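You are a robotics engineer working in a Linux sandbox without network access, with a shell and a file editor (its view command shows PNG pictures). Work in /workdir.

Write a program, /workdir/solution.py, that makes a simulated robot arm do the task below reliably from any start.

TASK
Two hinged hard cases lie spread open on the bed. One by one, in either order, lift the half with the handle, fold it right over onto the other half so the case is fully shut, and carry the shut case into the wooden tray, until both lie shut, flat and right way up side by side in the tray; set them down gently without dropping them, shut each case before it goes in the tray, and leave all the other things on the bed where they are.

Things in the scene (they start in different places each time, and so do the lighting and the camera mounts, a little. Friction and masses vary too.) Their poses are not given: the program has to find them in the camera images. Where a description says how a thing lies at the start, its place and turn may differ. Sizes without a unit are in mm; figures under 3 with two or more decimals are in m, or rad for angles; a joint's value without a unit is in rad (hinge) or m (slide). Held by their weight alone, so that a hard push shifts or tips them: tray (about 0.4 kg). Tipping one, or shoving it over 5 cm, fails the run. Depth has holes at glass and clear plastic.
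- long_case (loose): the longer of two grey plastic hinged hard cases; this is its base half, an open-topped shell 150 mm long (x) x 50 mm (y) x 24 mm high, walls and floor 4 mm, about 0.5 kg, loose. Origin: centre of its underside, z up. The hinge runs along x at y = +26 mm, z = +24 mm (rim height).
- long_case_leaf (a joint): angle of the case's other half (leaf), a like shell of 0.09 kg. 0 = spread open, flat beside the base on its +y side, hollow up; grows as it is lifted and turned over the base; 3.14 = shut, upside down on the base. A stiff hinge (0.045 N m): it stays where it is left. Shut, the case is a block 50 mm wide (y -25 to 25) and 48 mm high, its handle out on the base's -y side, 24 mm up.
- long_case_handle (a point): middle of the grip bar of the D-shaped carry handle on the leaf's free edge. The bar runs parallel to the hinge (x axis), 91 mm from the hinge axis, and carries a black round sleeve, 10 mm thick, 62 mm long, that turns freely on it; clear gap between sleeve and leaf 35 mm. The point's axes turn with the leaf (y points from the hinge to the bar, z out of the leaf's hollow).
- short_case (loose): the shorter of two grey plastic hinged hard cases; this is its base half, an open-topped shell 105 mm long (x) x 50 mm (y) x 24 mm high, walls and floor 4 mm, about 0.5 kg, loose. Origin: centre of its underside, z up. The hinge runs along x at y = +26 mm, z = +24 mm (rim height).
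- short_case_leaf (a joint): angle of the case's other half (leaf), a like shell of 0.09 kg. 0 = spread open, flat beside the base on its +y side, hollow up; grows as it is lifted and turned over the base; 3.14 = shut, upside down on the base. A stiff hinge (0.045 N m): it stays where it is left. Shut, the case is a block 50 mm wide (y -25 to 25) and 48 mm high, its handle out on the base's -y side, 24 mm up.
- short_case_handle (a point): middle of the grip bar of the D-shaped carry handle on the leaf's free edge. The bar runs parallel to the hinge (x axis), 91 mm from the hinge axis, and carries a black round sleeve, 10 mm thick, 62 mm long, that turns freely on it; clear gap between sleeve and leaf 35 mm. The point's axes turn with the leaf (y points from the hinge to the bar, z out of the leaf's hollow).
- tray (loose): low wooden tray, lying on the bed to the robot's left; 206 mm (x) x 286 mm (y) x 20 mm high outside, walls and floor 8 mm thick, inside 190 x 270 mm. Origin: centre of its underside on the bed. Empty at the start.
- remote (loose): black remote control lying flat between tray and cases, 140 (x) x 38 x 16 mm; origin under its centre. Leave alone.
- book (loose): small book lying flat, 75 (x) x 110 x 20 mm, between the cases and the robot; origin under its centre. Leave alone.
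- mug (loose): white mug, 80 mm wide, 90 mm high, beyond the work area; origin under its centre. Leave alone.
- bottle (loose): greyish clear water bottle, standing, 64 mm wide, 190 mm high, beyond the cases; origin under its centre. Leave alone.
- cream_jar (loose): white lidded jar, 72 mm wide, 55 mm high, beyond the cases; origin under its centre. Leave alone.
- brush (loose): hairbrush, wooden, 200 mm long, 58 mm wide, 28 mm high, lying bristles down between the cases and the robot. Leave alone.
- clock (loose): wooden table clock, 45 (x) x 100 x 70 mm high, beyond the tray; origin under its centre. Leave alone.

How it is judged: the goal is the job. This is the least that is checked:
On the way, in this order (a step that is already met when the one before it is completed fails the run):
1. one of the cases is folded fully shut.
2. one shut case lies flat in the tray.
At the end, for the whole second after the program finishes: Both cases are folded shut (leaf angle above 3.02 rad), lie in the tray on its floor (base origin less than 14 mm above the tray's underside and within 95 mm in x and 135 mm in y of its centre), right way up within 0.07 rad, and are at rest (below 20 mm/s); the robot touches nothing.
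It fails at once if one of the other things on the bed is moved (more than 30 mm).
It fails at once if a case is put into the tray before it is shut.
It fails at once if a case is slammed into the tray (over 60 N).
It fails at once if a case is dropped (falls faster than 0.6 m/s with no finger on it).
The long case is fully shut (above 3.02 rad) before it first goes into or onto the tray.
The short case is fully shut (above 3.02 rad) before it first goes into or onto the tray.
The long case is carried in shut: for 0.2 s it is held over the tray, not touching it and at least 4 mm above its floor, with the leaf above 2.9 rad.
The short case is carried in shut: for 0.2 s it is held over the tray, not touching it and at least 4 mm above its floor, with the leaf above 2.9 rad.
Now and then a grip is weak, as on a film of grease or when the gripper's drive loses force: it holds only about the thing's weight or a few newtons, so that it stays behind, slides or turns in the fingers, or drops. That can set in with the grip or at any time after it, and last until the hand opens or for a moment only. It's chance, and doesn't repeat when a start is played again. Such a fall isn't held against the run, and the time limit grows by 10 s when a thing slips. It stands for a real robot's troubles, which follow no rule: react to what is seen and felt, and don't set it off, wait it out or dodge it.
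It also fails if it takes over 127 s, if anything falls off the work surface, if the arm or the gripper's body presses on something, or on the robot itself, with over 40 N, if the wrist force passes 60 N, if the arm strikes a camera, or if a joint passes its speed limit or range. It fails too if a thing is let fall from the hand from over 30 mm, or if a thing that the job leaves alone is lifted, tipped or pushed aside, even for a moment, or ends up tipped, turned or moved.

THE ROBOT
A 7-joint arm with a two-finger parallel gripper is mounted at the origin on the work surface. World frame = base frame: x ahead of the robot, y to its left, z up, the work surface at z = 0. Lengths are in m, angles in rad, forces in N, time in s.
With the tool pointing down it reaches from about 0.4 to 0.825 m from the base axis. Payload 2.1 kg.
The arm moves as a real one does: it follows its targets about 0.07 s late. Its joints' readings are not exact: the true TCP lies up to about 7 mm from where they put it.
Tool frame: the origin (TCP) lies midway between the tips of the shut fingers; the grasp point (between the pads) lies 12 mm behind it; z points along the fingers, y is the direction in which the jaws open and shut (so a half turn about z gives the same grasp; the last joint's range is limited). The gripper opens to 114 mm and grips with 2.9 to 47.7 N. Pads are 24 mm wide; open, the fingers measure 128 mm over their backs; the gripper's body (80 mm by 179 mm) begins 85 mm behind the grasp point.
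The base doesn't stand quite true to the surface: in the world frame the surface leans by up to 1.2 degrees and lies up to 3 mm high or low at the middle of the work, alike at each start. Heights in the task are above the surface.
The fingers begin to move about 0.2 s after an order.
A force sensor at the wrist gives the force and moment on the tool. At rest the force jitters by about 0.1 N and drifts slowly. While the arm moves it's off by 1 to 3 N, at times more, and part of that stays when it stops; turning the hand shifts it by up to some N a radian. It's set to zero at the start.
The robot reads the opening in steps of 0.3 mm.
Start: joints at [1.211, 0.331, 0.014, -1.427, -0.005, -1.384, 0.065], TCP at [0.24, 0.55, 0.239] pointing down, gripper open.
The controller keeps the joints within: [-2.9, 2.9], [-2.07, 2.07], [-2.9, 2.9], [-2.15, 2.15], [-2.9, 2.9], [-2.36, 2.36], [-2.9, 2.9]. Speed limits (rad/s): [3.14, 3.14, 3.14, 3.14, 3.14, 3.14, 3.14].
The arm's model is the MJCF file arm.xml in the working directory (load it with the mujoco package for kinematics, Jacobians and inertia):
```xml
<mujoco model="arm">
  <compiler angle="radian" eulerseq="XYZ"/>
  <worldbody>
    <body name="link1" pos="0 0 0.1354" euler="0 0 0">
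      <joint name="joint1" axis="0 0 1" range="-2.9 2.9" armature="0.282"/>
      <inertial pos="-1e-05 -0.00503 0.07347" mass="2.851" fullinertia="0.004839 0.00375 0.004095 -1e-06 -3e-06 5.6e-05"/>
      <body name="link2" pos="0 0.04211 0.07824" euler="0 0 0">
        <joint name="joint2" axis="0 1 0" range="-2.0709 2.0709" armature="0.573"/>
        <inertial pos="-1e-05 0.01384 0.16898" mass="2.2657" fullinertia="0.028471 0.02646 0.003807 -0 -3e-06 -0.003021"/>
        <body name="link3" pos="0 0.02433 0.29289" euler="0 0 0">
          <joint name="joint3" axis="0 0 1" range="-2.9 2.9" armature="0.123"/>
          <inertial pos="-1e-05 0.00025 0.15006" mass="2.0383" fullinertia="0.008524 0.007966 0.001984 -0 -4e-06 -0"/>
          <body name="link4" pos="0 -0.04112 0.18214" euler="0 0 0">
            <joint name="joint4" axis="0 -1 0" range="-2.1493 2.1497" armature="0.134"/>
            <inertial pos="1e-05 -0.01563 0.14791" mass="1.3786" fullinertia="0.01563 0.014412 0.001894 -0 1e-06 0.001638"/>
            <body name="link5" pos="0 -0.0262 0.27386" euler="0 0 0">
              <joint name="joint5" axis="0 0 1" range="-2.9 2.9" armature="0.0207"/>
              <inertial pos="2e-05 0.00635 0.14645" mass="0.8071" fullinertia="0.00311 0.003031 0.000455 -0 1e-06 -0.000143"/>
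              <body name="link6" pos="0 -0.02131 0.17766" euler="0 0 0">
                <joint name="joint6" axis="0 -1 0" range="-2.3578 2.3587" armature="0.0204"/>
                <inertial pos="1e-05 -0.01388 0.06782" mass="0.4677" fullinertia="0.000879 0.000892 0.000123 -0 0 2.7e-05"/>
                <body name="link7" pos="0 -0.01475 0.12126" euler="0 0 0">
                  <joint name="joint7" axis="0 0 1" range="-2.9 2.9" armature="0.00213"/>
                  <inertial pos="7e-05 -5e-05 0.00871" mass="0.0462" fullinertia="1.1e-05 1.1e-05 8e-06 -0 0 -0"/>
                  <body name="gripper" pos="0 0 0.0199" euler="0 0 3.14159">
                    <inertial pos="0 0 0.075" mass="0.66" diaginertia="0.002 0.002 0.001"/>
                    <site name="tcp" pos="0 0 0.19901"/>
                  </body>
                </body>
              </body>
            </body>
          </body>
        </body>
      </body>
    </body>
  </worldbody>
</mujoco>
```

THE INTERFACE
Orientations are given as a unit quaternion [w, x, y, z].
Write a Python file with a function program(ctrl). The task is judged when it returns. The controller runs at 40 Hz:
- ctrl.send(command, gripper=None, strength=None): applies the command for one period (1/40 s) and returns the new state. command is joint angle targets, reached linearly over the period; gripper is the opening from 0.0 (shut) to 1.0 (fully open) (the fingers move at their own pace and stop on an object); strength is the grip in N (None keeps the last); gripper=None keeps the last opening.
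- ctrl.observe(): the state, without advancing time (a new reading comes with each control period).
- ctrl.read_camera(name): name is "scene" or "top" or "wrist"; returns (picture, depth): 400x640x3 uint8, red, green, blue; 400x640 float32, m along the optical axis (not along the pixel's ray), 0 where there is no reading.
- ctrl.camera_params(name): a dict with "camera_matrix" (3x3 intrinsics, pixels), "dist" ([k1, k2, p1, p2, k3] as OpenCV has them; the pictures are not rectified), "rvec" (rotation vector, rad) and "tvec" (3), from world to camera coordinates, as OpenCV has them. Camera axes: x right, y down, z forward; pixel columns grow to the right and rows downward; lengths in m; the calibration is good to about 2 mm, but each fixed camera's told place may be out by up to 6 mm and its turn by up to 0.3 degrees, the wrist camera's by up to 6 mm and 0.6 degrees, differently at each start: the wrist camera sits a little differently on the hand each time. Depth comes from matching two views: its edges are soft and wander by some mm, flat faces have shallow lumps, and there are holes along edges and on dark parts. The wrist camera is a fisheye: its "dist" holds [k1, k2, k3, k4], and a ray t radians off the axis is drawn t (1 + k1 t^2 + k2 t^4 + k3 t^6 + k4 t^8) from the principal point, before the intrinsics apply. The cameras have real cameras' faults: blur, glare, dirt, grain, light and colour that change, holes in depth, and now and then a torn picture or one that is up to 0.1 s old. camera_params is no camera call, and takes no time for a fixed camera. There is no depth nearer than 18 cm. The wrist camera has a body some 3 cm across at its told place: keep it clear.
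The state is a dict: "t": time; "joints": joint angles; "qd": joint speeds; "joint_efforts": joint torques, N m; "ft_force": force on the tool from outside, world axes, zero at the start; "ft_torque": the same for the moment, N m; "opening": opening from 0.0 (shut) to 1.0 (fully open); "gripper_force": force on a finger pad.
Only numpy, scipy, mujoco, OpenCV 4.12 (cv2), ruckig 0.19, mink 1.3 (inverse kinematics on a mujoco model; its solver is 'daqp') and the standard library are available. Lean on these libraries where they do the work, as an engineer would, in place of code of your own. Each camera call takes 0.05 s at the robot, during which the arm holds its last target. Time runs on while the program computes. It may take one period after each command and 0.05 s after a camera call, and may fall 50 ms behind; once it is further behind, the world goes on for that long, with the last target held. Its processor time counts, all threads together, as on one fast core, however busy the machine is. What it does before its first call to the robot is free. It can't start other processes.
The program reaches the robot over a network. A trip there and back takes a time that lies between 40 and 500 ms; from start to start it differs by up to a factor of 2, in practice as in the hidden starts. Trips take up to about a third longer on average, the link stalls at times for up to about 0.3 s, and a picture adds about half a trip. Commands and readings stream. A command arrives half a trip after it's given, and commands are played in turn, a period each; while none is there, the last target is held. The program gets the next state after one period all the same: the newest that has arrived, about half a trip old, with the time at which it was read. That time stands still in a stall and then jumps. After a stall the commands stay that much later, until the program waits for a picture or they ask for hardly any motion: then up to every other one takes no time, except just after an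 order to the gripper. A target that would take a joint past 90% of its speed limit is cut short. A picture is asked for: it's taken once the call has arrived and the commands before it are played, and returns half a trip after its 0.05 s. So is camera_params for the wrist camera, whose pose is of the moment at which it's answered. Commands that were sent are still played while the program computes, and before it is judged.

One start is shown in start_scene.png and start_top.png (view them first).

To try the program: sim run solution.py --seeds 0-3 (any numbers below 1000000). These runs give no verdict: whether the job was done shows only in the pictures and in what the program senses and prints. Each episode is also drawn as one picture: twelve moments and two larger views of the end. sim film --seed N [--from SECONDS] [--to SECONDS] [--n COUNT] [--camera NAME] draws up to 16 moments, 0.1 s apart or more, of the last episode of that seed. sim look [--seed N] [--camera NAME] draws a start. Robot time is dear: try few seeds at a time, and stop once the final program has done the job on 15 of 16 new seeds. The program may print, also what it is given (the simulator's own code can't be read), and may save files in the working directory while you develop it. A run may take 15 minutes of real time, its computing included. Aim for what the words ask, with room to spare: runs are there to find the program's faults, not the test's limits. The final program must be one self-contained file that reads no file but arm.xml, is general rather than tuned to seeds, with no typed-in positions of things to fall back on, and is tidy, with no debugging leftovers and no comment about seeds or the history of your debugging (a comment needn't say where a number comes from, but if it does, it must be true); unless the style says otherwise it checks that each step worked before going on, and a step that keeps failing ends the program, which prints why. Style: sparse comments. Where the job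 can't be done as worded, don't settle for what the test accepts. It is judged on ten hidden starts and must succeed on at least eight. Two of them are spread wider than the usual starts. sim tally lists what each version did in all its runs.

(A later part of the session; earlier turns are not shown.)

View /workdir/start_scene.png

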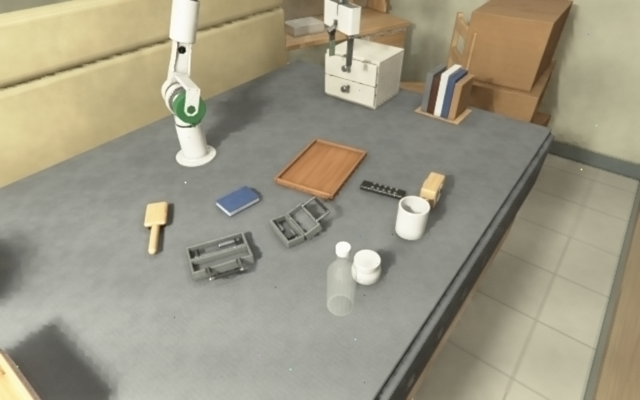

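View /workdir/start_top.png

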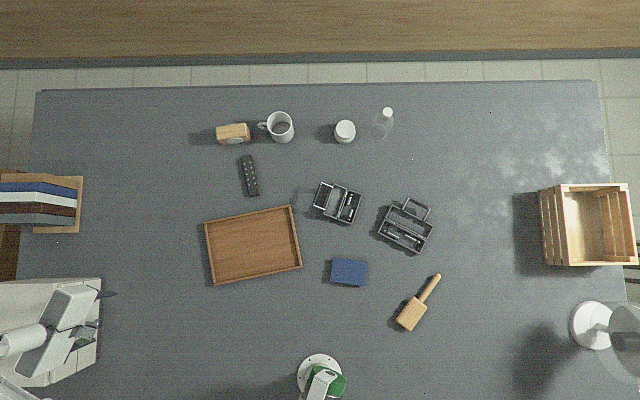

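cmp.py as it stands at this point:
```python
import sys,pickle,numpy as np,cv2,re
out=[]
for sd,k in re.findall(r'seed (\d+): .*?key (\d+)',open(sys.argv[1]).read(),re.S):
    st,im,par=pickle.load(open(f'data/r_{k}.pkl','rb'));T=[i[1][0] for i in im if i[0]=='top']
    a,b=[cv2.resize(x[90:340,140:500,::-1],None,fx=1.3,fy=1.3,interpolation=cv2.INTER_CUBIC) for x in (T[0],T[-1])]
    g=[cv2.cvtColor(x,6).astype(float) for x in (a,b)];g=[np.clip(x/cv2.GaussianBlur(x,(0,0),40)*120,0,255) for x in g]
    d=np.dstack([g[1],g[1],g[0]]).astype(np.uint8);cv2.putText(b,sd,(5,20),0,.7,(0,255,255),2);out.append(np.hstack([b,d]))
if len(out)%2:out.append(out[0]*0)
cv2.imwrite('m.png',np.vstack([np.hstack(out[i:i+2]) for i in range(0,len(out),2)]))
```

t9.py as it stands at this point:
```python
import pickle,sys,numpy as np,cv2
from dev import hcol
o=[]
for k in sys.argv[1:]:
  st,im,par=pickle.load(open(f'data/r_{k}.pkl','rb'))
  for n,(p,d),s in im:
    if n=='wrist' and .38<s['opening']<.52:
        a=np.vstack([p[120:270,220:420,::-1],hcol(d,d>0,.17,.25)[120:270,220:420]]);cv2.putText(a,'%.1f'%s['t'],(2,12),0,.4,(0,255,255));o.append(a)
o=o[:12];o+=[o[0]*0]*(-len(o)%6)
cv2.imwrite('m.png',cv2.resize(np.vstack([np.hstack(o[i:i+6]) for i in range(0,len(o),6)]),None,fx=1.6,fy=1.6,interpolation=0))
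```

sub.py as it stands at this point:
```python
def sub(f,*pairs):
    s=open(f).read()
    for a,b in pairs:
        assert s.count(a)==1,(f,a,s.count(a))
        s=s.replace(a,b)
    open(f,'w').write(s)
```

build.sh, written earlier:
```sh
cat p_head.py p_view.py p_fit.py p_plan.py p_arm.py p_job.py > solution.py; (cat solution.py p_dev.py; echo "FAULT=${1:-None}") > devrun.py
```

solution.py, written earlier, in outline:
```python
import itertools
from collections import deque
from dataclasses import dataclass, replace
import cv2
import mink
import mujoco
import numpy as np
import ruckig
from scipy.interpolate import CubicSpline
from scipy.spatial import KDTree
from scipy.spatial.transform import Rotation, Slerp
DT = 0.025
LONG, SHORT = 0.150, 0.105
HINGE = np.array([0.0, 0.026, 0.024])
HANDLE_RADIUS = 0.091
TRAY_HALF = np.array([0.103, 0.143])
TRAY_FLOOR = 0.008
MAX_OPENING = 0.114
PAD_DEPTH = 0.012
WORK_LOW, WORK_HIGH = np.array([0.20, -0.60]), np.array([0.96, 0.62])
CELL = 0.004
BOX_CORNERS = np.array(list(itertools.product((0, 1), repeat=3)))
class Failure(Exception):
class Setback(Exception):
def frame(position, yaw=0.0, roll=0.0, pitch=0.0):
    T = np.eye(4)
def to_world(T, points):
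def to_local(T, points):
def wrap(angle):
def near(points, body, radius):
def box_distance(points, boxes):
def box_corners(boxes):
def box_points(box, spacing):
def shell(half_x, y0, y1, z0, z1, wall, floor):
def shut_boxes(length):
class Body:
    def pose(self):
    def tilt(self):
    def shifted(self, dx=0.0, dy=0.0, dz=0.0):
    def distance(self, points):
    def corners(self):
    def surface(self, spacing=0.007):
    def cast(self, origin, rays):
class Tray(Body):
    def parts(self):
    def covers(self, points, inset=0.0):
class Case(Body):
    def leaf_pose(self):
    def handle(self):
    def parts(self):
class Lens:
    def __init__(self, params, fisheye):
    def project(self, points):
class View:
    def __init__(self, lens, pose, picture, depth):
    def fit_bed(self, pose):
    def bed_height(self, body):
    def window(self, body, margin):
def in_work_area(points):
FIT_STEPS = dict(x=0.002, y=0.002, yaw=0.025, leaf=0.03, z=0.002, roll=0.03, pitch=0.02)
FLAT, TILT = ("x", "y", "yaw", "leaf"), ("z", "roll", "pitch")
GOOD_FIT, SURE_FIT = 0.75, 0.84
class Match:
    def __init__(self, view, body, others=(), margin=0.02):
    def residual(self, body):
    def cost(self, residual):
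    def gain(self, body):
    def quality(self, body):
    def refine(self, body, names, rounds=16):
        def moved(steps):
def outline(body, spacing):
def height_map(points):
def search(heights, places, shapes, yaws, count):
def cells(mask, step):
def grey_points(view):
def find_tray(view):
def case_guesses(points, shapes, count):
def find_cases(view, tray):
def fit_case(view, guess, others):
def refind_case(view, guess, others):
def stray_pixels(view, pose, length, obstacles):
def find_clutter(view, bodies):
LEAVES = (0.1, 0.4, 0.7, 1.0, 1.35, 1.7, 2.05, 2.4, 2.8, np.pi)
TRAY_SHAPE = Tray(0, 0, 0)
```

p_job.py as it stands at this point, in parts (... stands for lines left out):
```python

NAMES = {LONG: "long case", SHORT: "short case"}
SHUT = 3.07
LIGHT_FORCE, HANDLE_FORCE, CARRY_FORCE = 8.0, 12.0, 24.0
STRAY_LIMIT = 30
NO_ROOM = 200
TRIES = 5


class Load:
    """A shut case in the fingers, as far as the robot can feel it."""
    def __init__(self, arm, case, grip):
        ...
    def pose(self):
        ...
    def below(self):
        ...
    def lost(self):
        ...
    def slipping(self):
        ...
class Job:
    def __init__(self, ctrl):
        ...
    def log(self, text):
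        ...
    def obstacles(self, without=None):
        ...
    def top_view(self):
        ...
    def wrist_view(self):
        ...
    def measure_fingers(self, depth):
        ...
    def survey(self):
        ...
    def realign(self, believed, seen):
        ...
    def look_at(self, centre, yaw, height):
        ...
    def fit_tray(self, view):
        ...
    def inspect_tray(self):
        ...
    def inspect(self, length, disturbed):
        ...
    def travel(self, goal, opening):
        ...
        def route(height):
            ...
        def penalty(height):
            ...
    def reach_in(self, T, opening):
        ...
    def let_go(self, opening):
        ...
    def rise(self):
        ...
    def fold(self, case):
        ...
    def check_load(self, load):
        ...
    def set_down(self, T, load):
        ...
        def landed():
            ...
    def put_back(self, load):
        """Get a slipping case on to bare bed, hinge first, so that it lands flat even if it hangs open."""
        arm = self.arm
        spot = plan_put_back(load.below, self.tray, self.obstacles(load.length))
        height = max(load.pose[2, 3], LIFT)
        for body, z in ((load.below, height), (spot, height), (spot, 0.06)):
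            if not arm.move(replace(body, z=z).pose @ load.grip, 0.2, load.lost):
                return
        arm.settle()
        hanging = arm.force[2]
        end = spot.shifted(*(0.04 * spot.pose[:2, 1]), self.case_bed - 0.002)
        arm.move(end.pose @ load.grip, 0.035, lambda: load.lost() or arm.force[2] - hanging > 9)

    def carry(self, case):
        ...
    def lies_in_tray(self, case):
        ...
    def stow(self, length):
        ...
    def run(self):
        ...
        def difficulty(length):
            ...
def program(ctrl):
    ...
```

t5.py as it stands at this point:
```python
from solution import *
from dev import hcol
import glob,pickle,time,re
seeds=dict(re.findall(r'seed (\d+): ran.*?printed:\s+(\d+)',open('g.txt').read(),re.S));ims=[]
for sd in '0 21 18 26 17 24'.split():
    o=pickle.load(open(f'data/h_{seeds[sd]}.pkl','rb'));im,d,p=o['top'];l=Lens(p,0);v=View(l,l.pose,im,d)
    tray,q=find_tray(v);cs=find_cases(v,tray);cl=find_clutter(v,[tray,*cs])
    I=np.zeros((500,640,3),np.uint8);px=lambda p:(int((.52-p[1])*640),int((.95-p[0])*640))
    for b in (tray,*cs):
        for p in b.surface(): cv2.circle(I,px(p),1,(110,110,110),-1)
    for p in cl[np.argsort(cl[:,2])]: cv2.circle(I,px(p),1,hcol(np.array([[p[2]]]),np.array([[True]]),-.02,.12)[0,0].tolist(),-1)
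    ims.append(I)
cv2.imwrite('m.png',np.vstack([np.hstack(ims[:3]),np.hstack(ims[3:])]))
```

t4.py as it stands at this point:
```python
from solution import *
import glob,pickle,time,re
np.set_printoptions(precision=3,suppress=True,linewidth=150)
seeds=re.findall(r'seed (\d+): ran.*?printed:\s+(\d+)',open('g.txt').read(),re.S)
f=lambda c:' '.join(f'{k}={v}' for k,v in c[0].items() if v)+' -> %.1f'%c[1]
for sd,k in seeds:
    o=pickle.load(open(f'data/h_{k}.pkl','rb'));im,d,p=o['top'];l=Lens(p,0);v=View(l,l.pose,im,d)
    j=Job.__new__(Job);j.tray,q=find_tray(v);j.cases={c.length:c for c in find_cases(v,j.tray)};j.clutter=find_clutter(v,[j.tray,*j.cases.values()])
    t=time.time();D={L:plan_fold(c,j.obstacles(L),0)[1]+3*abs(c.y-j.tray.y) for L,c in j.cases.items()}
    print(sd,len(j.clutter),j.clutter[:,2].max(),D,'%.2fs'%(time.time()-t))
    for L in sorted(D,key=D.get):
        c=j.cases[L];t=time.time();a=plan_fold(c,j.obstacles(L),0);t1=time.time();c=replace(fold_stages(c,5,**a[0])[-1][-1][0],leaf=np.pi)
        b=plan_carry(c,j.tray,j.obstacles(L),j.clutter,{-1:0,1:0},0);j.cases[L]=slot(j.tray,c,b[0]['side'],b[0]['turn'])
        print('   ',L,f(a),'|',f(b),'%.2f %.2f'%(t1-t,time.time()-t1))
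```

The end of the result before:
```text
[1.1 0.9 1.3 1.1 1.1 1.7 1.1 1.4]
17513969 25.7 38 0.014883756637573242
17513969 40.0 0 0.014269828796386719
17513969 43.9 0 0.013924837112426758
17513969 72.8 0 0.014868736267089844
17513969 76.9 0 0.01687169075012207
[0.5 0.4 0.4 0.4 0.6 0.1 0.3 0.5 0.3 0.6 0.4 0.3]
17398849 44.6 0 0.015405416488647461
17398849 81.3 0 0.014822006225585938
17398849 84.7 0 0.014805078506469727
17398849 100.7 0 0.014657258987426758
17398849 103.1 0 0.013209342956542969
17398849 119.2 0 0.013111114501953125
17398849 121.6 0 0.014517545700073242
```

```bash
cd /workdir; sed -i 's/STRAY_LIMIT = 30/STRAY_LIMIT = 15/' p_job.py; sh build.sh "{2:(1.6,0.25,'weak'),5:(4.0,99,'weak')}"; sim run devrun.py --seeds 16,22,25 > o.txt 2>&1; sed "s/'//g" o.txt | cut -c1-150; python cmp.py o.txt; cp m.png m0.png; python t9.py $(grep key o.txt | awk '{print $2}')
```

View /workdir/m0.png

View /workdir/m.png

```text
seed 16: ran (88.22 s, 1.88 s of it while the program computed)
  peaks (forces smoothed over 0.04 s; joint_speed as a share of its limit): {wrist_N: 11.15, joint_speed: 0.39}
  printed:
       6.2 s  short case at (0.546, 0.045, 0.000), yaw 3.14, tilt 0.00, leaf 0.60, fit 0.87
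       6.2 s  folding the short case {flip: 1, roll_start: 0, roll_end: 0, pitch: 0, drag: 0, slide: 0, grip: 0} 0.0
      17.6 s  short case at (0.546, 0.043, 0.000), yaw -3.13, tilt 0.00, leaf 3.12, fit 0.95
      17.6 s  carrying the short case {flip: 1, turn: 0, side: -1, route: (0.082, 0), pitch: 0} 0.2
    INJECT (1.6, 0.25, weak) 22.3917
      25.5 s  the case slipped
      27.1 s  short case at (0.540, 0.025, 0.000), yaw -3.14, tilt 0.00, leaf 2.80, fit 0.93
      27.1 s  folding the short case {flip: 1, roll_start: 0, roll_end: 0, pitch: 0, drag: 0, slide: 0, grip: 0} 0.0
      36.5 s  short case at (0.542, 0.022, 0.000), yaw -3.13, tilt 0.00, leaf 3.13, fit 0.94
      36.5 s  carrying the short case {flip: 1, turn: 0, side: -1, route: (0.082, 0), pitch: 0} 0.2
      42.9 s  stray 0
      46.0 s  stray 0
      53.0 s  short case at (0.472, 0.386, 0.008), yaw 3.10, tilt 0.00, leaf 3.13, fit 0.94
      56.1 s  long case at (0.522, -0.191, 0.000), yaw 2.29, tilt 0.00, leaf 0.46, fit 0.89
      56.1 s  folding the long case {flip: 1, roll_start: 0, roll_end: 0, pitch: 0, drag: 0, slide: 0, grip: 0} 0.0
    INJECT (4.0, 99, weak) 63.575
      67.6 s  long case at (0.522, -0.192, 0.000), yaw 2.29, tilt 0.00, leaf 3.13, fit 0.95
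      67.6 s  carrying the long case {flip: 1, turn: 0, side: 1, route: (0.082, 0), pitch: 0} 0.0
      73.7 s  stray 0
      77.0 s  stray 0
      84.0 s  long case at (0.464, 0.249, 0.008), yaw 3.08, tilt 0.00, leaf 3.14, fit 0.95
      84.0 s  both cases lie shut in the tray
    key 17398849
seed 22: ran (97.8 s, 3.3 s of it while the program computed)
  peaks (forces smoothed over 0.04 s; joint_speed as a share of its limit): {wrist_N: 36.86, joint_speed: 0.34}
  printed:
       5.9 s  long case at (0.522, 0.104, 0.000), yaw -2.96, tilt 0.00, leaf 0.25, fit 0.88
       5.9 s  folding the long case {flip: 1, roll_start: 0, roll_end: 0, pitch: 0, drag: 0, slide: 0, grip: 0} 0.0
      16.9 s  long case at (0.522, 0.100, 0.000), yaw -2.96, tilt 0.00, leaf 3.13, fit 0.95
      16.9 s  carrying the long case {flip: 1, turn: 1, side: 1, route: (0.082, 0), pitch: 0} 0.2
    INJECT (1.6, 0.25, weak) 21.3833
      27.3 s  the case slipped
      29.5 s  long case at (0.531, 0.074, 0.000), yaw -2.96, tilt 0.00, leaf 3.14, fit 0.94
      29.5 s  carrying the long case {flip: 1, turn: 1, side: 1, route: (0.082, 0), pitch: 0} 0.2
      35.7 s  stray 0
      38.4 s  stray 0
      44.8 s  long case at (0.521, 0.412, 0.008), yaw -3.08, tilt 0.00, leaf 3.14, fit 0.95
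      48.2 s  short case at (0.501, -0.301, 0.000), yaw 0.25, tilt 0.00, leaf 0.18, fit 0.88
      48.2 s  folding the short case {flip: 0, roll_start: 0, roll_end: 0, pitch: 0, drag: 0, slide: 0, grip: 0} 0.0
      59.3 s  short case at (0.503, -0.298, 0.000), yaw 0.27, tilt 0.00, leaf 3.14, fit 0.94
      59.3 s  carrying the short case {flip: 0, turn: 0, side: -1, route: (0.082, 0), pitch: 0} 1.6
      64.9 s  stray 0
    INJECT (4.0, 99, weak) 66.6333
      69.2 s  the case slipped
      70.7 s  short case at (0.581, 0.142, 0.000), yaw 0.05, tilt 0.00, leaf 2.58, fit 0.84
      70.7 s  folding the short case {flip: 0, roll_start: 0, roll_end: 0, pitch: 0, drag: 0, slide: 0, grip: 0} 0.1
      79.7 s  short case at (0.583, 0.145, 0.000), yaw 0.06, tilt 0.00, leaf 3.14, fit 0.95
      79.7 s  carrying the short case {flip: 0, turn: 0, side: -1, route: (0.082, 0), pitch: 0} 0.1
      85.4 s  stray 0
      87.4 s  stray 0
      93.8 s  short case at (0.529, 0.307, 0.008), yaw 0.06, tilt 0.00, leaf 3.15, fit 0.92
      93.8 s  both cases lie shut in the tray
    key 17082023
seed 25: ran (100.19 s, 4.31 s of it while the program computed)
  peaks (forces smoothed over 0.04 s; joint_speed as a share of its limit): {wrist_N: 32.1, joint_speed: 0.39}
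  printed:
       6.0 s  long case at (0.569, -0.098, 0.000), yaw -2.17, tilt 0.00, leaf 0.25, fit 0.89
       6.0 s  folding the long case {flip: 0, roll_start: 0.4, roll_end: 0, pitch: 0, drag: 0, slide: 0, grip: 0} 0.8
      17.0 s  long case at (0.572, -0.098, 0.000), yaw -2.17, tilt 0.00, leaf 3.14, fit 0.95
      17.0 s  carrying the long case {flip: 0, turn: 1, side: -1, route: (0.082, 0.05), pitch: 0} 2.4
    INJECT (1.6, 0.25, weak) 21.8917
      22.9 s  stray 534
      23.5 s  stray 554
      28.0 s  the case slipped
      30.2 s  long case at (0.603, -0.118, 0.000), yaw -2.17, tilt 0.00, leaf 3.13, fit 0.95
      30.2 s  carrying the long case {flip: 0, turn: 1, side: -1, route: (0.082, 0.05), pitch: 0} 1.8
      36.3 s  stray 0
      39.9 s  stray 0
      46.5 s  long case at (0.589, 0.408, 0.008), yaw -0.15, tilt 0.00, leaf 3.14, fit 0.95
      49.9 s  short case at (0.549, -0.338, 0.000), yaw 0.12, tilt 0.00, leaf 0.56, fit 0.84
      49.9 s  folding the short case {flip: 0, roll_start: 0, roll_end: 0, pitch: 0, drag: 0, slide: 0, grip: 0} 0.0
      60.6 s  short case at (0.555, -0.335, 0.000), yaw 0.12, tilt 0.00, leaf 3.13, fit 0.94
      60.6 s  carrying the short case {flip: 0, turn: 1, side: 1, route: (0.11, 0.05), pitch: 0} 1.4
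      66.7 s  stray 0
    INJECT (4.0, 99, weak) 68.0333
      70.6 s  the case slipped
      72.1 s  short case at (0.684, 0.019, 0.000), yaw -0.00, tilt 0.00, leaf 2.72, fit 0.87
      72.1 s  folding the short case {flip: 0, roll_start: 0, roll_end: 0, pitch: 0, drag: 0, slide: 0, grip: 0} 0.0
      81.8 s  short case at (0.687, 0.022, 0.000), yaw -0.02, tilt 0.00, leaf 3.14, fit 0.93
      81.8 s  carrying the short case {flip: 0, turn: 1, side: 1, route: (0.082, 0), pitch: 0} 0.2
      87.4 s  stray 0
      89.8 s  stray 0
      96.1 s  short case at (0.567, 0.273, 0.008), yaw -0.15, tilt 0.00, leaf 3.13, fit 0.95
      96.1 s  both cases lie shut in the tray
    key 17385255
seed 16 drawn, picture: /workdir/pics/film_42_16.png
seed 22 drawn, picture: /workdir/pics/film_42_22.png
seed 25 drawn, picture: /workdir/pics/film_42_25.png
3 run
```

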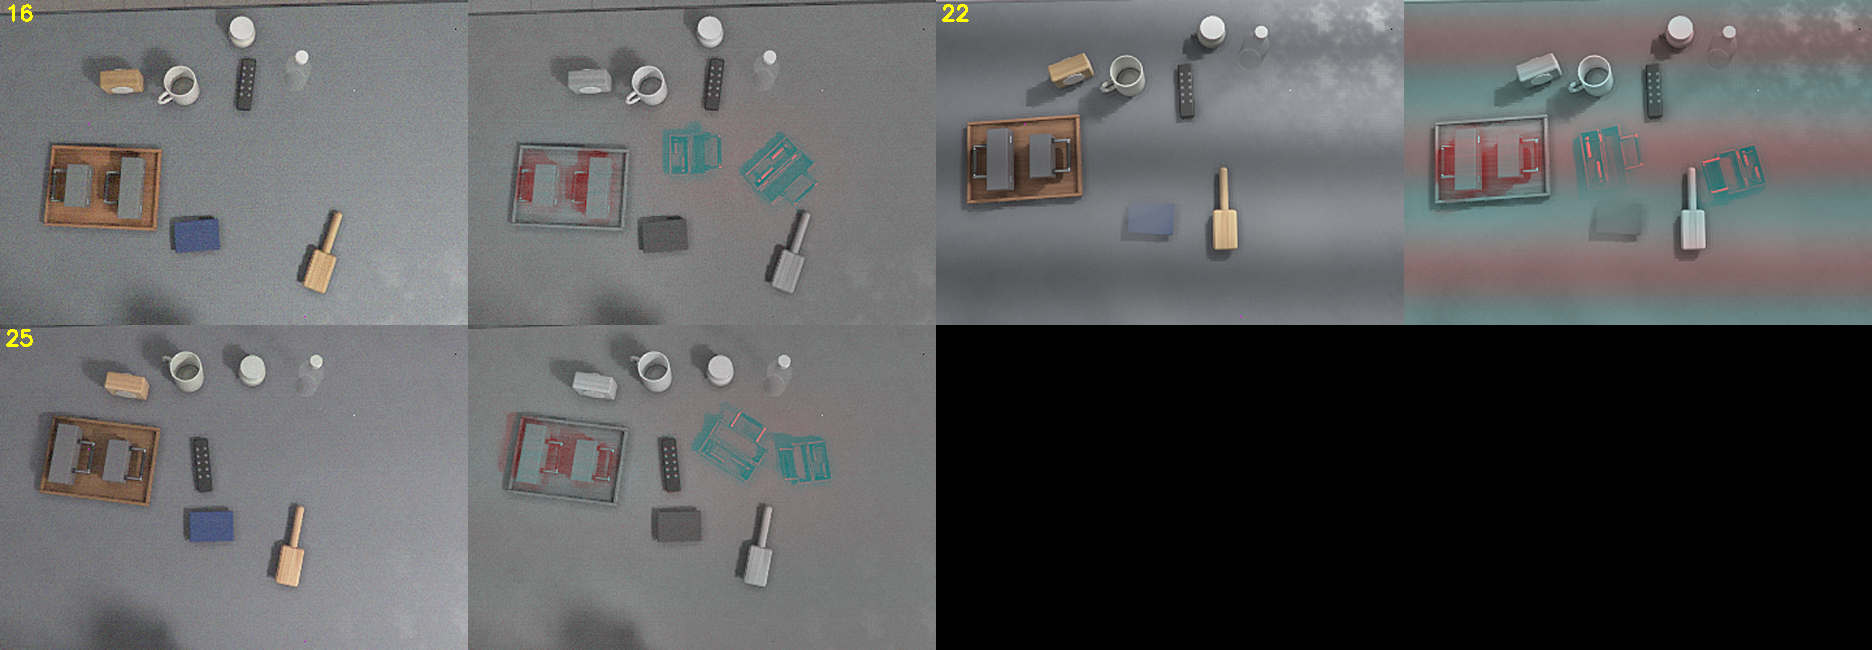

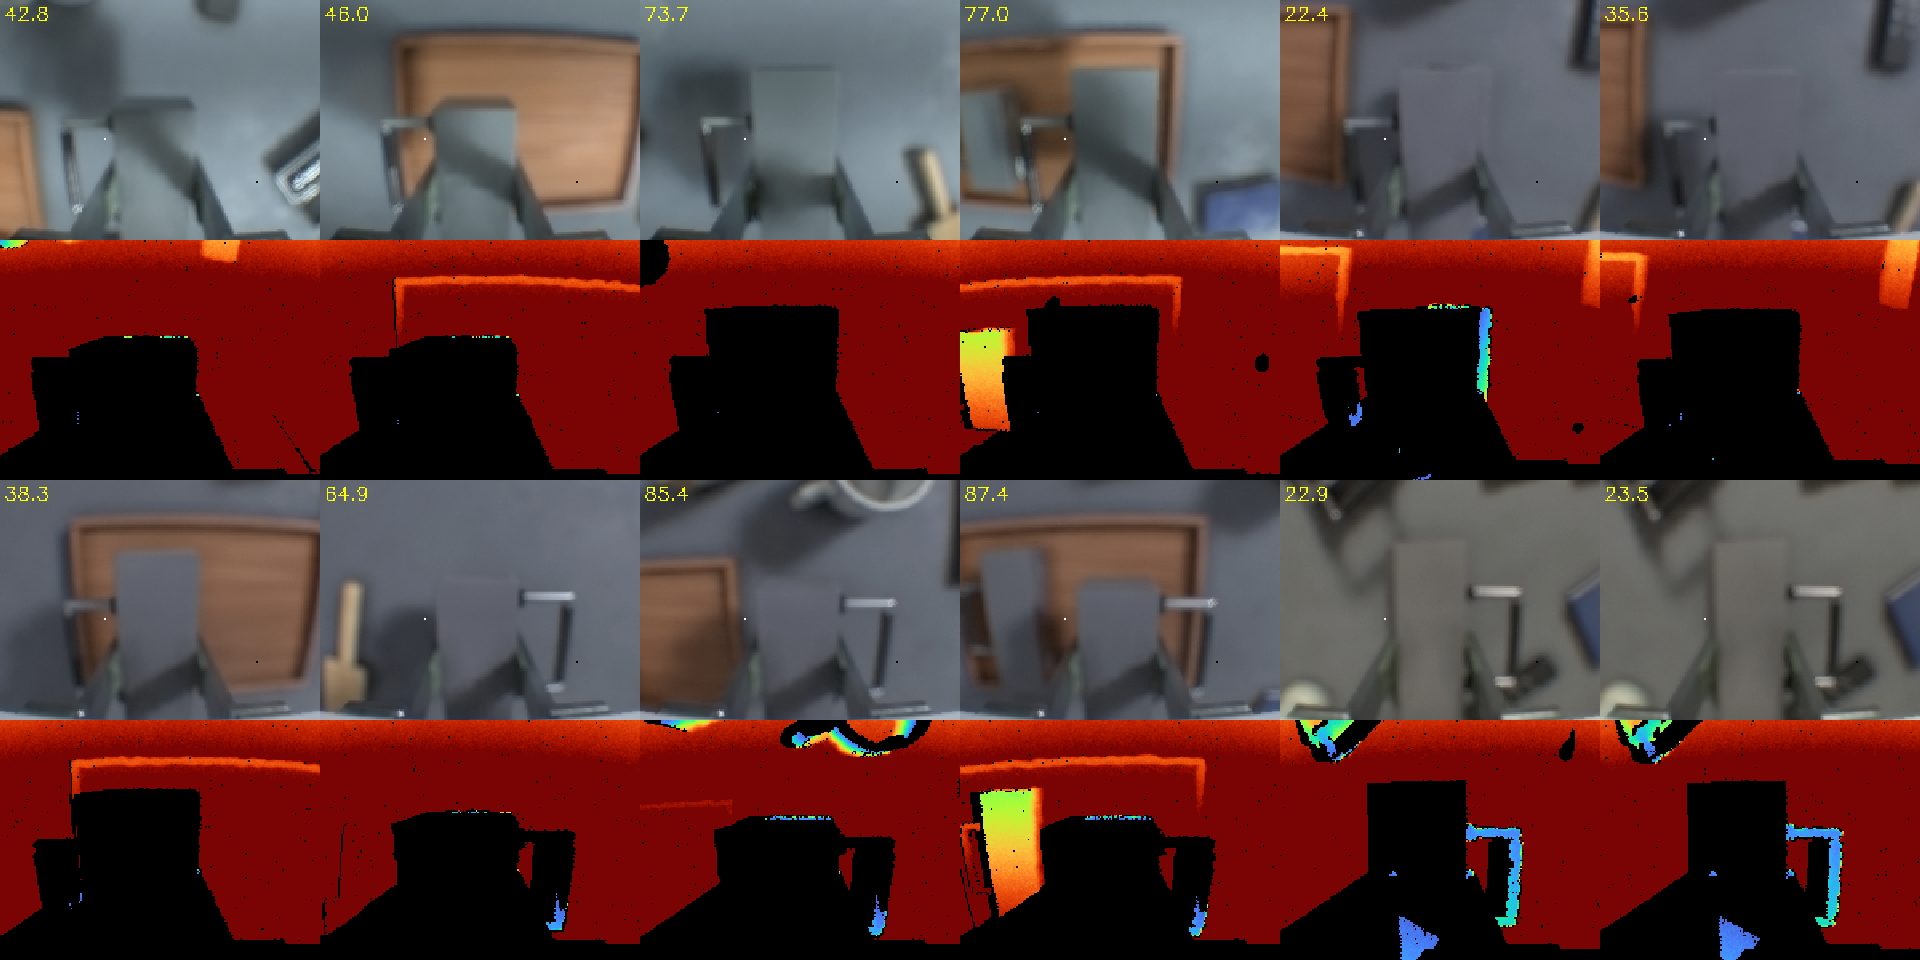

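```bash
cd /workdir; python - <<'E'
from sub import sub
sub('p_job.py',('0.035, lambda: load.lost() or arm.force[2] - hanging > 9','0.022, lambda: load.lost() or arm.force[2] - hanging > 8'))
E
sh build.sh; cat > stress.py <<'E'
import solution as S
from solution import *
import pickle,re,sys,time
seeds=re.findall(r'seed (\d+): ran.*?printed:\s+(\d+)',open('g.txt').read(),re.S)
try: CL=pickle.load(open('data/cl.pkl','rb'))
except Exception:
    CL=[]
    for sd,k in seeds:
        o=pickle.load(open(f'data/h_{k}.pkl','rb'));im,d,p=o['top'];l=Lens(p,0);v=View(l,l.pose,im,d);t=find_tray(v)[0];CL.append(find_clutter(v,[t,*find_cases(v,t)]))
    pickle.dump(CL,open('data/cl.pkl','wb'));sys.exit()
class C:
    def __init__(s):s.q=np.array([1.211,.331,.014,-1.427,-.005,-1.384,.065]);s.t=0;s.o=1.;s.f=0;s.v=0;s.Q=[]
    def observe(s):return dict(t=s.t,joints=s.q,qd=s.q*0,ft_force=np.zeros(3),opening=s.o,gripper_force=30)
    def send(s,q,g=None,f=None):
        s.v=max(s.v,abs(q-s.q).max()*40);s.q=q;s.t+=DT;s.f=f or s.f
        if g is not None:s.o=g if g>0 else (.0503 if s.f>20 else .0096)/.114
        s.Q.append((q,s.o));return s.observe()
class J(Job):
    def __init__(s,c):s.ctrl=c;s.arm=Arm(c);s.stowed=[];s.tray_bed=s.case_bed=0;s.L=[];s.minc=1
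    def log(s,t):s.L.append(str(t))
    def survey(s):pass
    def inspect_tray(s):s.look_at([s.tray.x,s.tray.y],s.tray.yaw,.15)
    def check_load(s,l):pass
    def set_down(s,T,l):s.arm.move(T,.05)
    def travel(s,*a):
        n=len(s.ctrl.Q);Job.travel(s,*a);P=s.obstacles()
        for q,o in s.ctrl.Q[n::4]:s.minc=min(s.minc,box_distance(to_local(s.arm.forward(q),P[::2]),hand_boxes(max(o*.114,.03))).min())
    def inspect(s,L,d):
        g=s.cases[L];s.look_at(to_world(g.pose,[0,.035 if g.leaf<1.5 else -.01,0])[:2],g.yaw,max(.115,g.handle[2]+.04));return g
for i in range(int(sys.argv[1]),int(sys.argv[2])):
    r=np.random.default_rng(i);U=r.uniform;c=C();j=J(c)
    while 1:
        j.clutter=CL[r.integers(len(CL))]+[U(-.03,.03),U(-.03,.03),0];P=j.clutter[::2];B=[]
        for mk in (lambda:Tray(U(.39,.66),U(.16,.47),U(-.35,.35)+np.pi*r.integers(2)),)+tuple((lambda L=L:Case(U(.39,.72),U(-.42,.13),U(-3.14,3.14),length=L,leaf=U(0,.65))) for L in (LONG,SHORT)):
            for _ in range(30):
                b=mk()
                if b.distance(P).min()>.01:B.append(b);P=np.vstack([P,b.surface(.012)]);break
        if len(B)==3:break
    j.tray=B[0];j.cases={b.length:b for b in B[1:]};t=time.time()
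    try:j.run();res='ok'
    except (Failure,Setback) as e:res='FAIL '+str(e)
    costs=[float(l.split()[-1]) for l in j.L if '{' in l];Q=np.array([q for q,o in c.Q])
    bad=res!='ok' or max(costs)>10 or len(j.L)>5 or j.minc<.003 or c.v>2.3
    print(i,res,'t%.0f cpu%.1f v%.1f q7 %.2f clr %.3f'%(c.t,time.time()-t,c.v,abs(Q[:,6]).max(),j.minc),costs,'BAD' if bad else '')
    if bad:print('     ',[(round(b.x,2),round(b.y,2),round(b.yaw,1)) for b in B],'\n      '+'\n      '.join(l.replace("'",'') for l in j.L[:6]))
E
export OMP_NUM_THREADS=1 OPENBLAS_NUM_THREADS=1; python stress.py 0 0; for k in 0 1 2 3; do python stress.py $((k*25)) $((k*25+25)) > s$k.txt & done; wait; cat s?.txt | grep -c ' ok'; cat s?.txt | grep -E 'BAD|^ ' | cut -c1-170
```

```text
100
3 ok t49 cpu2.7 v1.6 q7 2.08 clr -0.001 [1.7, 3.1, 5.2, 1.8] BAD
      [(0.39, 0.46, np.float64(-0.1)), (0.66, -0.06, 1.1), (0.62, -0.26, 2.3)] 
      folding the long case {flip: 1, roll_start: 0, roll_end: -0.2, pitch: 0, drag: 0, slide: 0.013, grip: 0} 1.7
      carrying the long case {flip: 1, turn: 1, side: 1, route: (0.082, -0.1), pitch: 0} 3.1
      folding the short case {flip: 1, roll_start: 0, roll_end: -0.4, pitch: 0, drag: 0.02, slide: 0, grip: 1} 5.2
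      carrying the short case {flip: 1, turn: 1, side: -1, route: (0.082, -0.1), pitch: 0} 1.8
      both cases lie shut in the tray
4 ok t47 cpu2.9 v1.3 q7 1.92 clr -0.001 [0.4, 2.7, 5.2, 3.0] BAD
      [(0.41, 0.35, np.float64(3.1)), (0.65, -0.32, 2.3), (0.45, -0.09, 1.3)] 
      folding the short case {flip: 1, roll_start: 0.2, roll_end: 0, pitch: 0, drag: 0, slide: 0, grip: 0} 0.4
      carrying the short case {flip: 1, turn: 0, side: -1, route: (0.082, 0), pitch: 0} 2.7
      folding the long case {flip: 1, roll_start: 0, roll_end: -0.4, pitch: 0, drag: 0.02, slide: 0, grip: 1} 5.2
      carrying the long case {flip: 1, turn: 0, side: 1, route: (0.082, -0.1), pitch: 0} 3.0
      both cases lie shut in the tray
5 ok t51 cpu5.6 v1.6 q7 2.53 clr -0.012 [3.1, 2.6, 12.0, 3.3] BAD
      [(0.57, 0.23, np.float64(3.1)), (0.55, -0.05, -2.8), (0.68, -0.29, 2.5)] 
      folding the long case {flip: 1, roll_start: 0.2, roll_end: 0, pitch: 0, drag: 0.035, slide: 0, grip: 0} 3.1
      carrying the long case {flip: 1, turn: 1, side: -1, route: (0.082, -0.15), pitch: 0} 2.6
      folding the short case {flip: 1, roll_start: 0, roll_end: -0.6, pitch: 0, drag: 0.02, slide: 0, grip: 1} 12.0
      carrying the short case {flip: 1, turn: 0, side: 1, route: (0.11, -0.15), pitch: 0} 3.3
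      both cases lie shut in the tray
17 ok t53 cpu3.1 v1.6 q7 2.16 clr 0.013 [0.0, 2.4, 0.0, 81.7] BAD
      [(0.51, 0.35, np.float64(0.2)), (0.47, -0.09, -2.6), (0.66, -0.4, 0.4)] 
      folding the long case {flip: 1, roll_start: 0, roll_end: 0, pitch: 0, drag: 0, slide: 0, grip: 0} 0.0
      carrying the long case {flip: 1, turn: 1, side: 1, route: (0.082, 0.05), pitch: 0} 2.4
      folding the short case {flip: 0, roll_start: 0, roll_end: 0, pitch: 0, drag: 0, slide: 0, grip: 0} 0.0
      carrying the short case {flip: 1, turn: 1, side: 1, route: (0.21, -0.05), pitch: -0.15} 81.7
      both cases lie shut in the tray
20 ok t49 cpu2.6 v1.6 q7 1.00 clr 0.012 [0.0, 0.4, 18.1, 0.1] BAD
      [(0.42, 0.47, np.float64(3.3)), (0.6, -0.27, -1.2), (0.5, -0.37, -0.2)] 
      folding the short case {flip: 0, roll_start: 0, roll_end: 0, pitch: 0, drag: 0, slide: 0, grip: 0} 0.0
      carrying the short case {flip: 0, turn: 1, side: -1, route: (0.082, 0), pitch: 0} 0.4
      folding the long case {flip: 0, roll_start: 0.6, roll_end: 0.2, pitch: 0, drag: 0, slide: 0, grip: 0} 18.1
      carrying the long case {flip: 0, turn: 1, side: 1, route: (0.082, 0), pitch: 0} 0.1
      both cases lie shut in the tray
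25 ok t54 cpu2.3 v1.6 q7 2.41 clr -0.012 [0.0, 4.3, 12.0, 0.9] BAD
      [(0.66, 0.4, np.float64(-0.3)), (0.61, -0.11, 0.0), (0.59, -0.38, -1.3)] 
      folding the short case {flip: 0, roll_start: 0, roll_end: 0, pitch: 0, drag: 0, slide: 0, grip: 0} 0.0
      carrying the short case {flip: 1, turn: 1, side: 1, route: (0.11, -0.15), pitch: 0} 4.3
      folding the long case {flip: 0, roll_start: 0, roll_end: -0.6, pitch: 0, drag: 0.02, slide: 0, grip: 1} 12.0
      carrying the long case {flip: 0, turn: 1, side: -1, route: (0.082, 0.05), pitch: 0} 0.9
      both cases lie shut in the tray
27 ok t51 cpu2.2 v1.6 q7 2.89 clr -0.012 [0.0, 1.7, 12.3, 0.7] BAD
      [(0.48, 0.45, np.float64(3.3)), (0.39, -0.31, -1.3), (0.65, -0.17, 0.9)] 
      folding the long case {flip: 0, roll_start: 0, roll_end: 0, pitch: 0, drag: 0, slide: 0, grip: 0} 0.0
      carrying the long case {flip: 0, turn: 1, side: -1, route: (0.11, 0.05), pitch: 0} 1.7
      folding the short case {flip: 1, roll_start: 0, roll_end: -0.6, pitch: 0, drag: 0.035, slide: 0, grip: 1} 12.3
      carrying the short case {flip: 1, turn: 0, side: 1, route: (0.082, 0.05), pitch: 0} 0.7
      both cases lie shut in the tray
29 ok t54 cpu3.8 v1.6 q7 2.25 clr -0.001 [3.6, 0.2, 5.5, 3.5] BAD
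      [(0.5, 0.28, np.float64(-0.3)), (0.6, -0.32, 2.1), (0.59, -0.08, -1.7)] 
      folding the short case {flip: 1, roll_start: 0, roll_end: 0, pitch: 0, drag: 0.05, slide: 0, grip: 0} 3.6
      carrying the short case {flip: 1, turn: 0, side: 1, route: (0.082, 0), pitch: 0} 0.2
      folding the long case {flip: 1, roll_start: 0, roll_end: -0.4, pitch: 0, drag: 0.035, slide: 0, grip: 1} 5.5
      carrying the long case {flip: 1, turn: 1, side: -1, route: (0.11, -0.05), pitch: 0} 3.5
      both cases lie shut in the tray
31 ok t47 cpu1.7 v1.6 q7 2.29 clr 0.001 [2.7, 0.3, 0.0, 1.1] BAD
      [(0.52, 0.37, np.float64(2.8)), (0.41, -0.32, 3.0), (0.58, 0.12, 1.3)] 
      folding the short case {flip: 1, roll_start: 0, roll_end: 0, pitch: 0, drag: 0.035, slide: 0, grip: 0} 2.7
      carrying the short case {flip: 1, turn: 0, side: -1, route: (0.082, 0), pitch: 0} 0.3
      folding the long case {flip: 1, roll_start: 0, roll_end: 0, pitch: 0, drag: 0, slide: 0, grip: 0} 0.0
      carrying the long case {flip: 1, turn: 1, side: 1, route: (0.082, 0), pitch: 0} 1.1
      both cases lie shut in the tray
54 ok t49 cpu5.1 v1.5 q7 0.91 clr -0.009 [2.4, 3.0, 12.6, 0.6] BAD
      [(0.55, 0.19, np.float64(-0.0)), (0.61, -0.35, 2.7), (0.64, -0.21, 2.0)] 
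      folding the long case {flip: 1, roll_start: 0, roll_end: 0, pitch: 0, drag: 0.02, slide: 0, grip: 0} 2.4
      carrying the long case {flip: 1, turn: 1, side: 1, route: (0.11, -0.05), pitch: 0} 3.0
      folding the short case {flip: 1, roll_start: 0, roll_end: -0.6, pitch: 0, drag: 0.035, slide: 0, grip: 1} 12.6
      carrying the short case {flip: 1, turn: 1, side: -1, route: (0.082, -0.1), pitch: 0} 0.6
      both cases lie shut in the tray
56 ok t52 cpu3.4 v1.6 q7 1.82 clr 0.006 [2.8, 1.6, 14.6, 0.5] BAD
      [(0.4, 0.34, np.float64(0.3)), (0.46, -0.26, 1.4), (0.63, -0.2, 1.6)] 
      folding the long case {flip: 1, roll_start: 0.2, roll_end: 0, pitch: 0, drag: 0.02, slide: 0, grip: 0} 2.8
      carrying the long case {flip: 0, turn: 0, side: 1, route: (0.082, -0.05), pitch: 0} 1.6
      folding the short case {flip: 1, roll_start: 0, roll_end: -0.2, pitch: -0.4, drag: 0.09, slide: -0.013, grip: 1} 14.6
      carrying the short case {flip: 1, turn: 1, side: -1, route: (0.082, -0.05), pitch: 0} 0.5
      both cases lie shut in the tray
64 ok t58 cpu5.1 v1.6 q7 1.22 clr -0.001 [5.2, 1.7, 5.2, 5.3] BAD
      [(0.48, 0.43, np.float64(2.9)), (0.62, -0.11, 0.4), (0.66, -0.4, 2.5)] 
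      folding the long case {flip: 0, roll_start: 0, roll_end: -0.4, pitch: 0, drag: 0.02, slide: 0, grip: 1} 5.2
      carrying the long case {flip: 0, turn: 1, side: -1, route: (0.082, 0), pitch: 0} 1.7
      folding the short case {flip: 1, roll_start: 0, roll_end: -0.4, pitch: 0, drag: 0.02, slide: 0, grip: 1} 5.2
      carrying the short case {flip: 1, turn: 0, side: 1, route: (0.21, -0.15), pitch: 0} 5.3
      both cases lie shut in the tray
73 ok t49 cpu3.5 v1.6 q7 1.80 clr -0.012 [2.4, 3.0, 0.4, 3.9] BAD
      [(0.48, 0.41, np.float64(2.9)), (0.7, -0.41, -2.2), (0.61, 0.07, -2.6)] 
      folding the short case {flip: 1, roll_start: 0, roll_end: 0, pitch: 0, drag: 0.02, slide: 0, grip: 0} 2.4
      carrying the short case {flip: 1, turn: 0, side: -1, route: (0.082, -0.05), pitch: 0} 3.0
      folding the long case {flip: 0, roll_start: 0.2, roll_end: 0, pitch: 0, drag: 0, slide: 0, grip: 0} 0.4
      carrying the long case {flip: 0, turn: 1, side: 1, route: (0.11, -0.1), pitch: 0} 3.9
      both cases lie shut in the tray
75 ok t53 cpu2.9 v1.5 q7 2.57 clr 0.013 [0.0, 4.1, 0.0, 82.5] BAD
      [(0.57, 0.45, np.float64(0.2)), (0.52, -0.05, 2.1), (0.67, -0.32, -2.1)] 
      folding the long case {flip: 1, roll_start: 0, roll_end: 0, pitch: 0, drag: 0, slide: 0, grip: 0} 0.0
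      carrying the long case {flip: 1, turn: 0, side: 1, route: (0.082, -0.15), pitch: 0} 4.1
      folding the short case {flip: 1, roll_start: 0, roll_end: 0, pitch: 0, drag: 0, slide: 0, grip: 0} 0.0
      carrying the short case {flip: 1, turn: 0, side: 1, route: (0.21, -0.15), pitch: -0.15} 82.5
      both cases lie shut in the tray
76 ok t45 cpu2.0 v1.6 q7 1.85 clr -0.001 [3.1, 1.4, 0.0, 1.8] BAD
      [(0.58, 0.18, np.float64(3.0)), (0.45, -0.39, -1.1), (0.65, -0.14, 1.3)] 
      folding the short case {flip: 1, roll_start: 0, roll_end: -0.4, pitch: 0, drag: 0, slide: 0, grip: 1} 3.1
      carrying the short case {flip: 1, turn: 0, side: -1, route: (0.082, -0.1), pitch: 0} 1.4
      folding the long case {flip: 0, roll_start: 0, roll_end: 0, pitch: 0, drag: 0, slide: 0, grip: 0} 0.0
      carrying the long case {flip: 0, turn: 1, side: 1, route: (0.082, 0), pitch: 0} 1.8
      both cases lie shut in the tray
90 ok t48 cpu2.8 v1.5 q7 1.79 clr -0.012 [0.0, 0.2, 12.0, 2.5] BAD
      [(0.5, 0.38, np.float64(-0.3)), (0.62, -0.27, 2.1), (0.54, 0.12, -1.4)] 
      folding the short case {flip: 0, roll_start: 0, roll_end: 0, pitch: 0, drag: 0, slide: 0, grip: 0} 0.0
      carrying the short case {flip: 0, turn: 0, side: 1, route: (0.082, 0), pitch: 0} 0.2
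      folding the long case {flip: 1, roll_start: 0, roll_end: -0.6, pitch: 0, drag: 0.02, slide: 0, grip: 1} 12.0
      carrying the long case {flip: 1, turn: 1, side: -1, route: (0.082, -0.15), pitch: 0} 2.5
      both cases lie shut in the tray
92 ok t47 cpu3.1 v1.0 q7 1.82 clr -0.001 [3.1, 2.7, 0.0, 1.6] BAD
      [(0.5, 0.3, np.float64(0.1)), (0.4, -0.14, -0.6), (0.41, -0.42, -2.4)] 
      folding the long case {flip: 0, roll_start: 0, roll_end: -0.4, pitch: 0, drag: 0, slide: 0, grip: 1} 3.1
      carrying the long case {flip: 0, turn: 0, side: 1, route: (0.082, 0.05), pitch: 0.15} 2.7
      folding the short case {flip: 0, roll_start: 0, roll_end: 0, pitch: 0, drag: 0, slide: 0, grip: 0} 0.0
      carrying the short case {flip: 0, turn: 0, side: -1, route: (0.082, 0), pitch: 0} 1.6
      both cases lie shut in the tray
94 ok t48 cpu4.7 v1.6 q7 2.62 clr 0.009 [0.0, 1.6, 11.5, 75.4] BAD
      [(0.4, 0.26, np.float64(-0.2)), (0.55, -0.23, 0.1), (0.69, -0.14, 0.1)] 
      folding the long case {flip: 0, roll_start: 0, roll_end: 0, pitch: 0, drag: 0, slide: 0, grip: 0} 0.0
      carrying the long case {flip: 0, turn: 0, side: 1, route: (0.082, 0), pitch: 0} 1.6
      folding the short case {flip: 0, roll_start: 0, roll_end: 0.4, pitch: -0.2, drag: 0, slide: 0, grip: 1} 11.5
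      carrying the short case {flip: 1, turn: 1, side: -1, route: (0.082, 0), pitch: -0.45} 75.4
      both cases lie shut in the tray
98 ok t49 cpu2.7 v1.6 q7 2.61 clr -0.009 [0.0, 1.0, 12.0, 1.3] BAD
      [(0.47, 0.19, np.float64(3.0)), (0.48, -0.39, -1.3), (0.7, -0.1, 0.5)] 
      folding the long case {flip: 0, roll_start: 0, roll_end: 0, pitch: 0, drag: 0, slide: 0, grip: 0} 0.0
      carrying the long case {flip: 0, turn: 0, side: -1, route: (0.082, 0), pitch: 0} 1.0
      folding the short case {flip: 0, roll_start: 0, roll_end: -0.6, pitch: 0, drag: 0.02, slide: 0, grip: 1} 12.0
      carrying the short case {flip: 1, turn: 0, side: 1, route: (0.082, 0), pitch: 0} 1.3
      both cases lie shut in the tray
```

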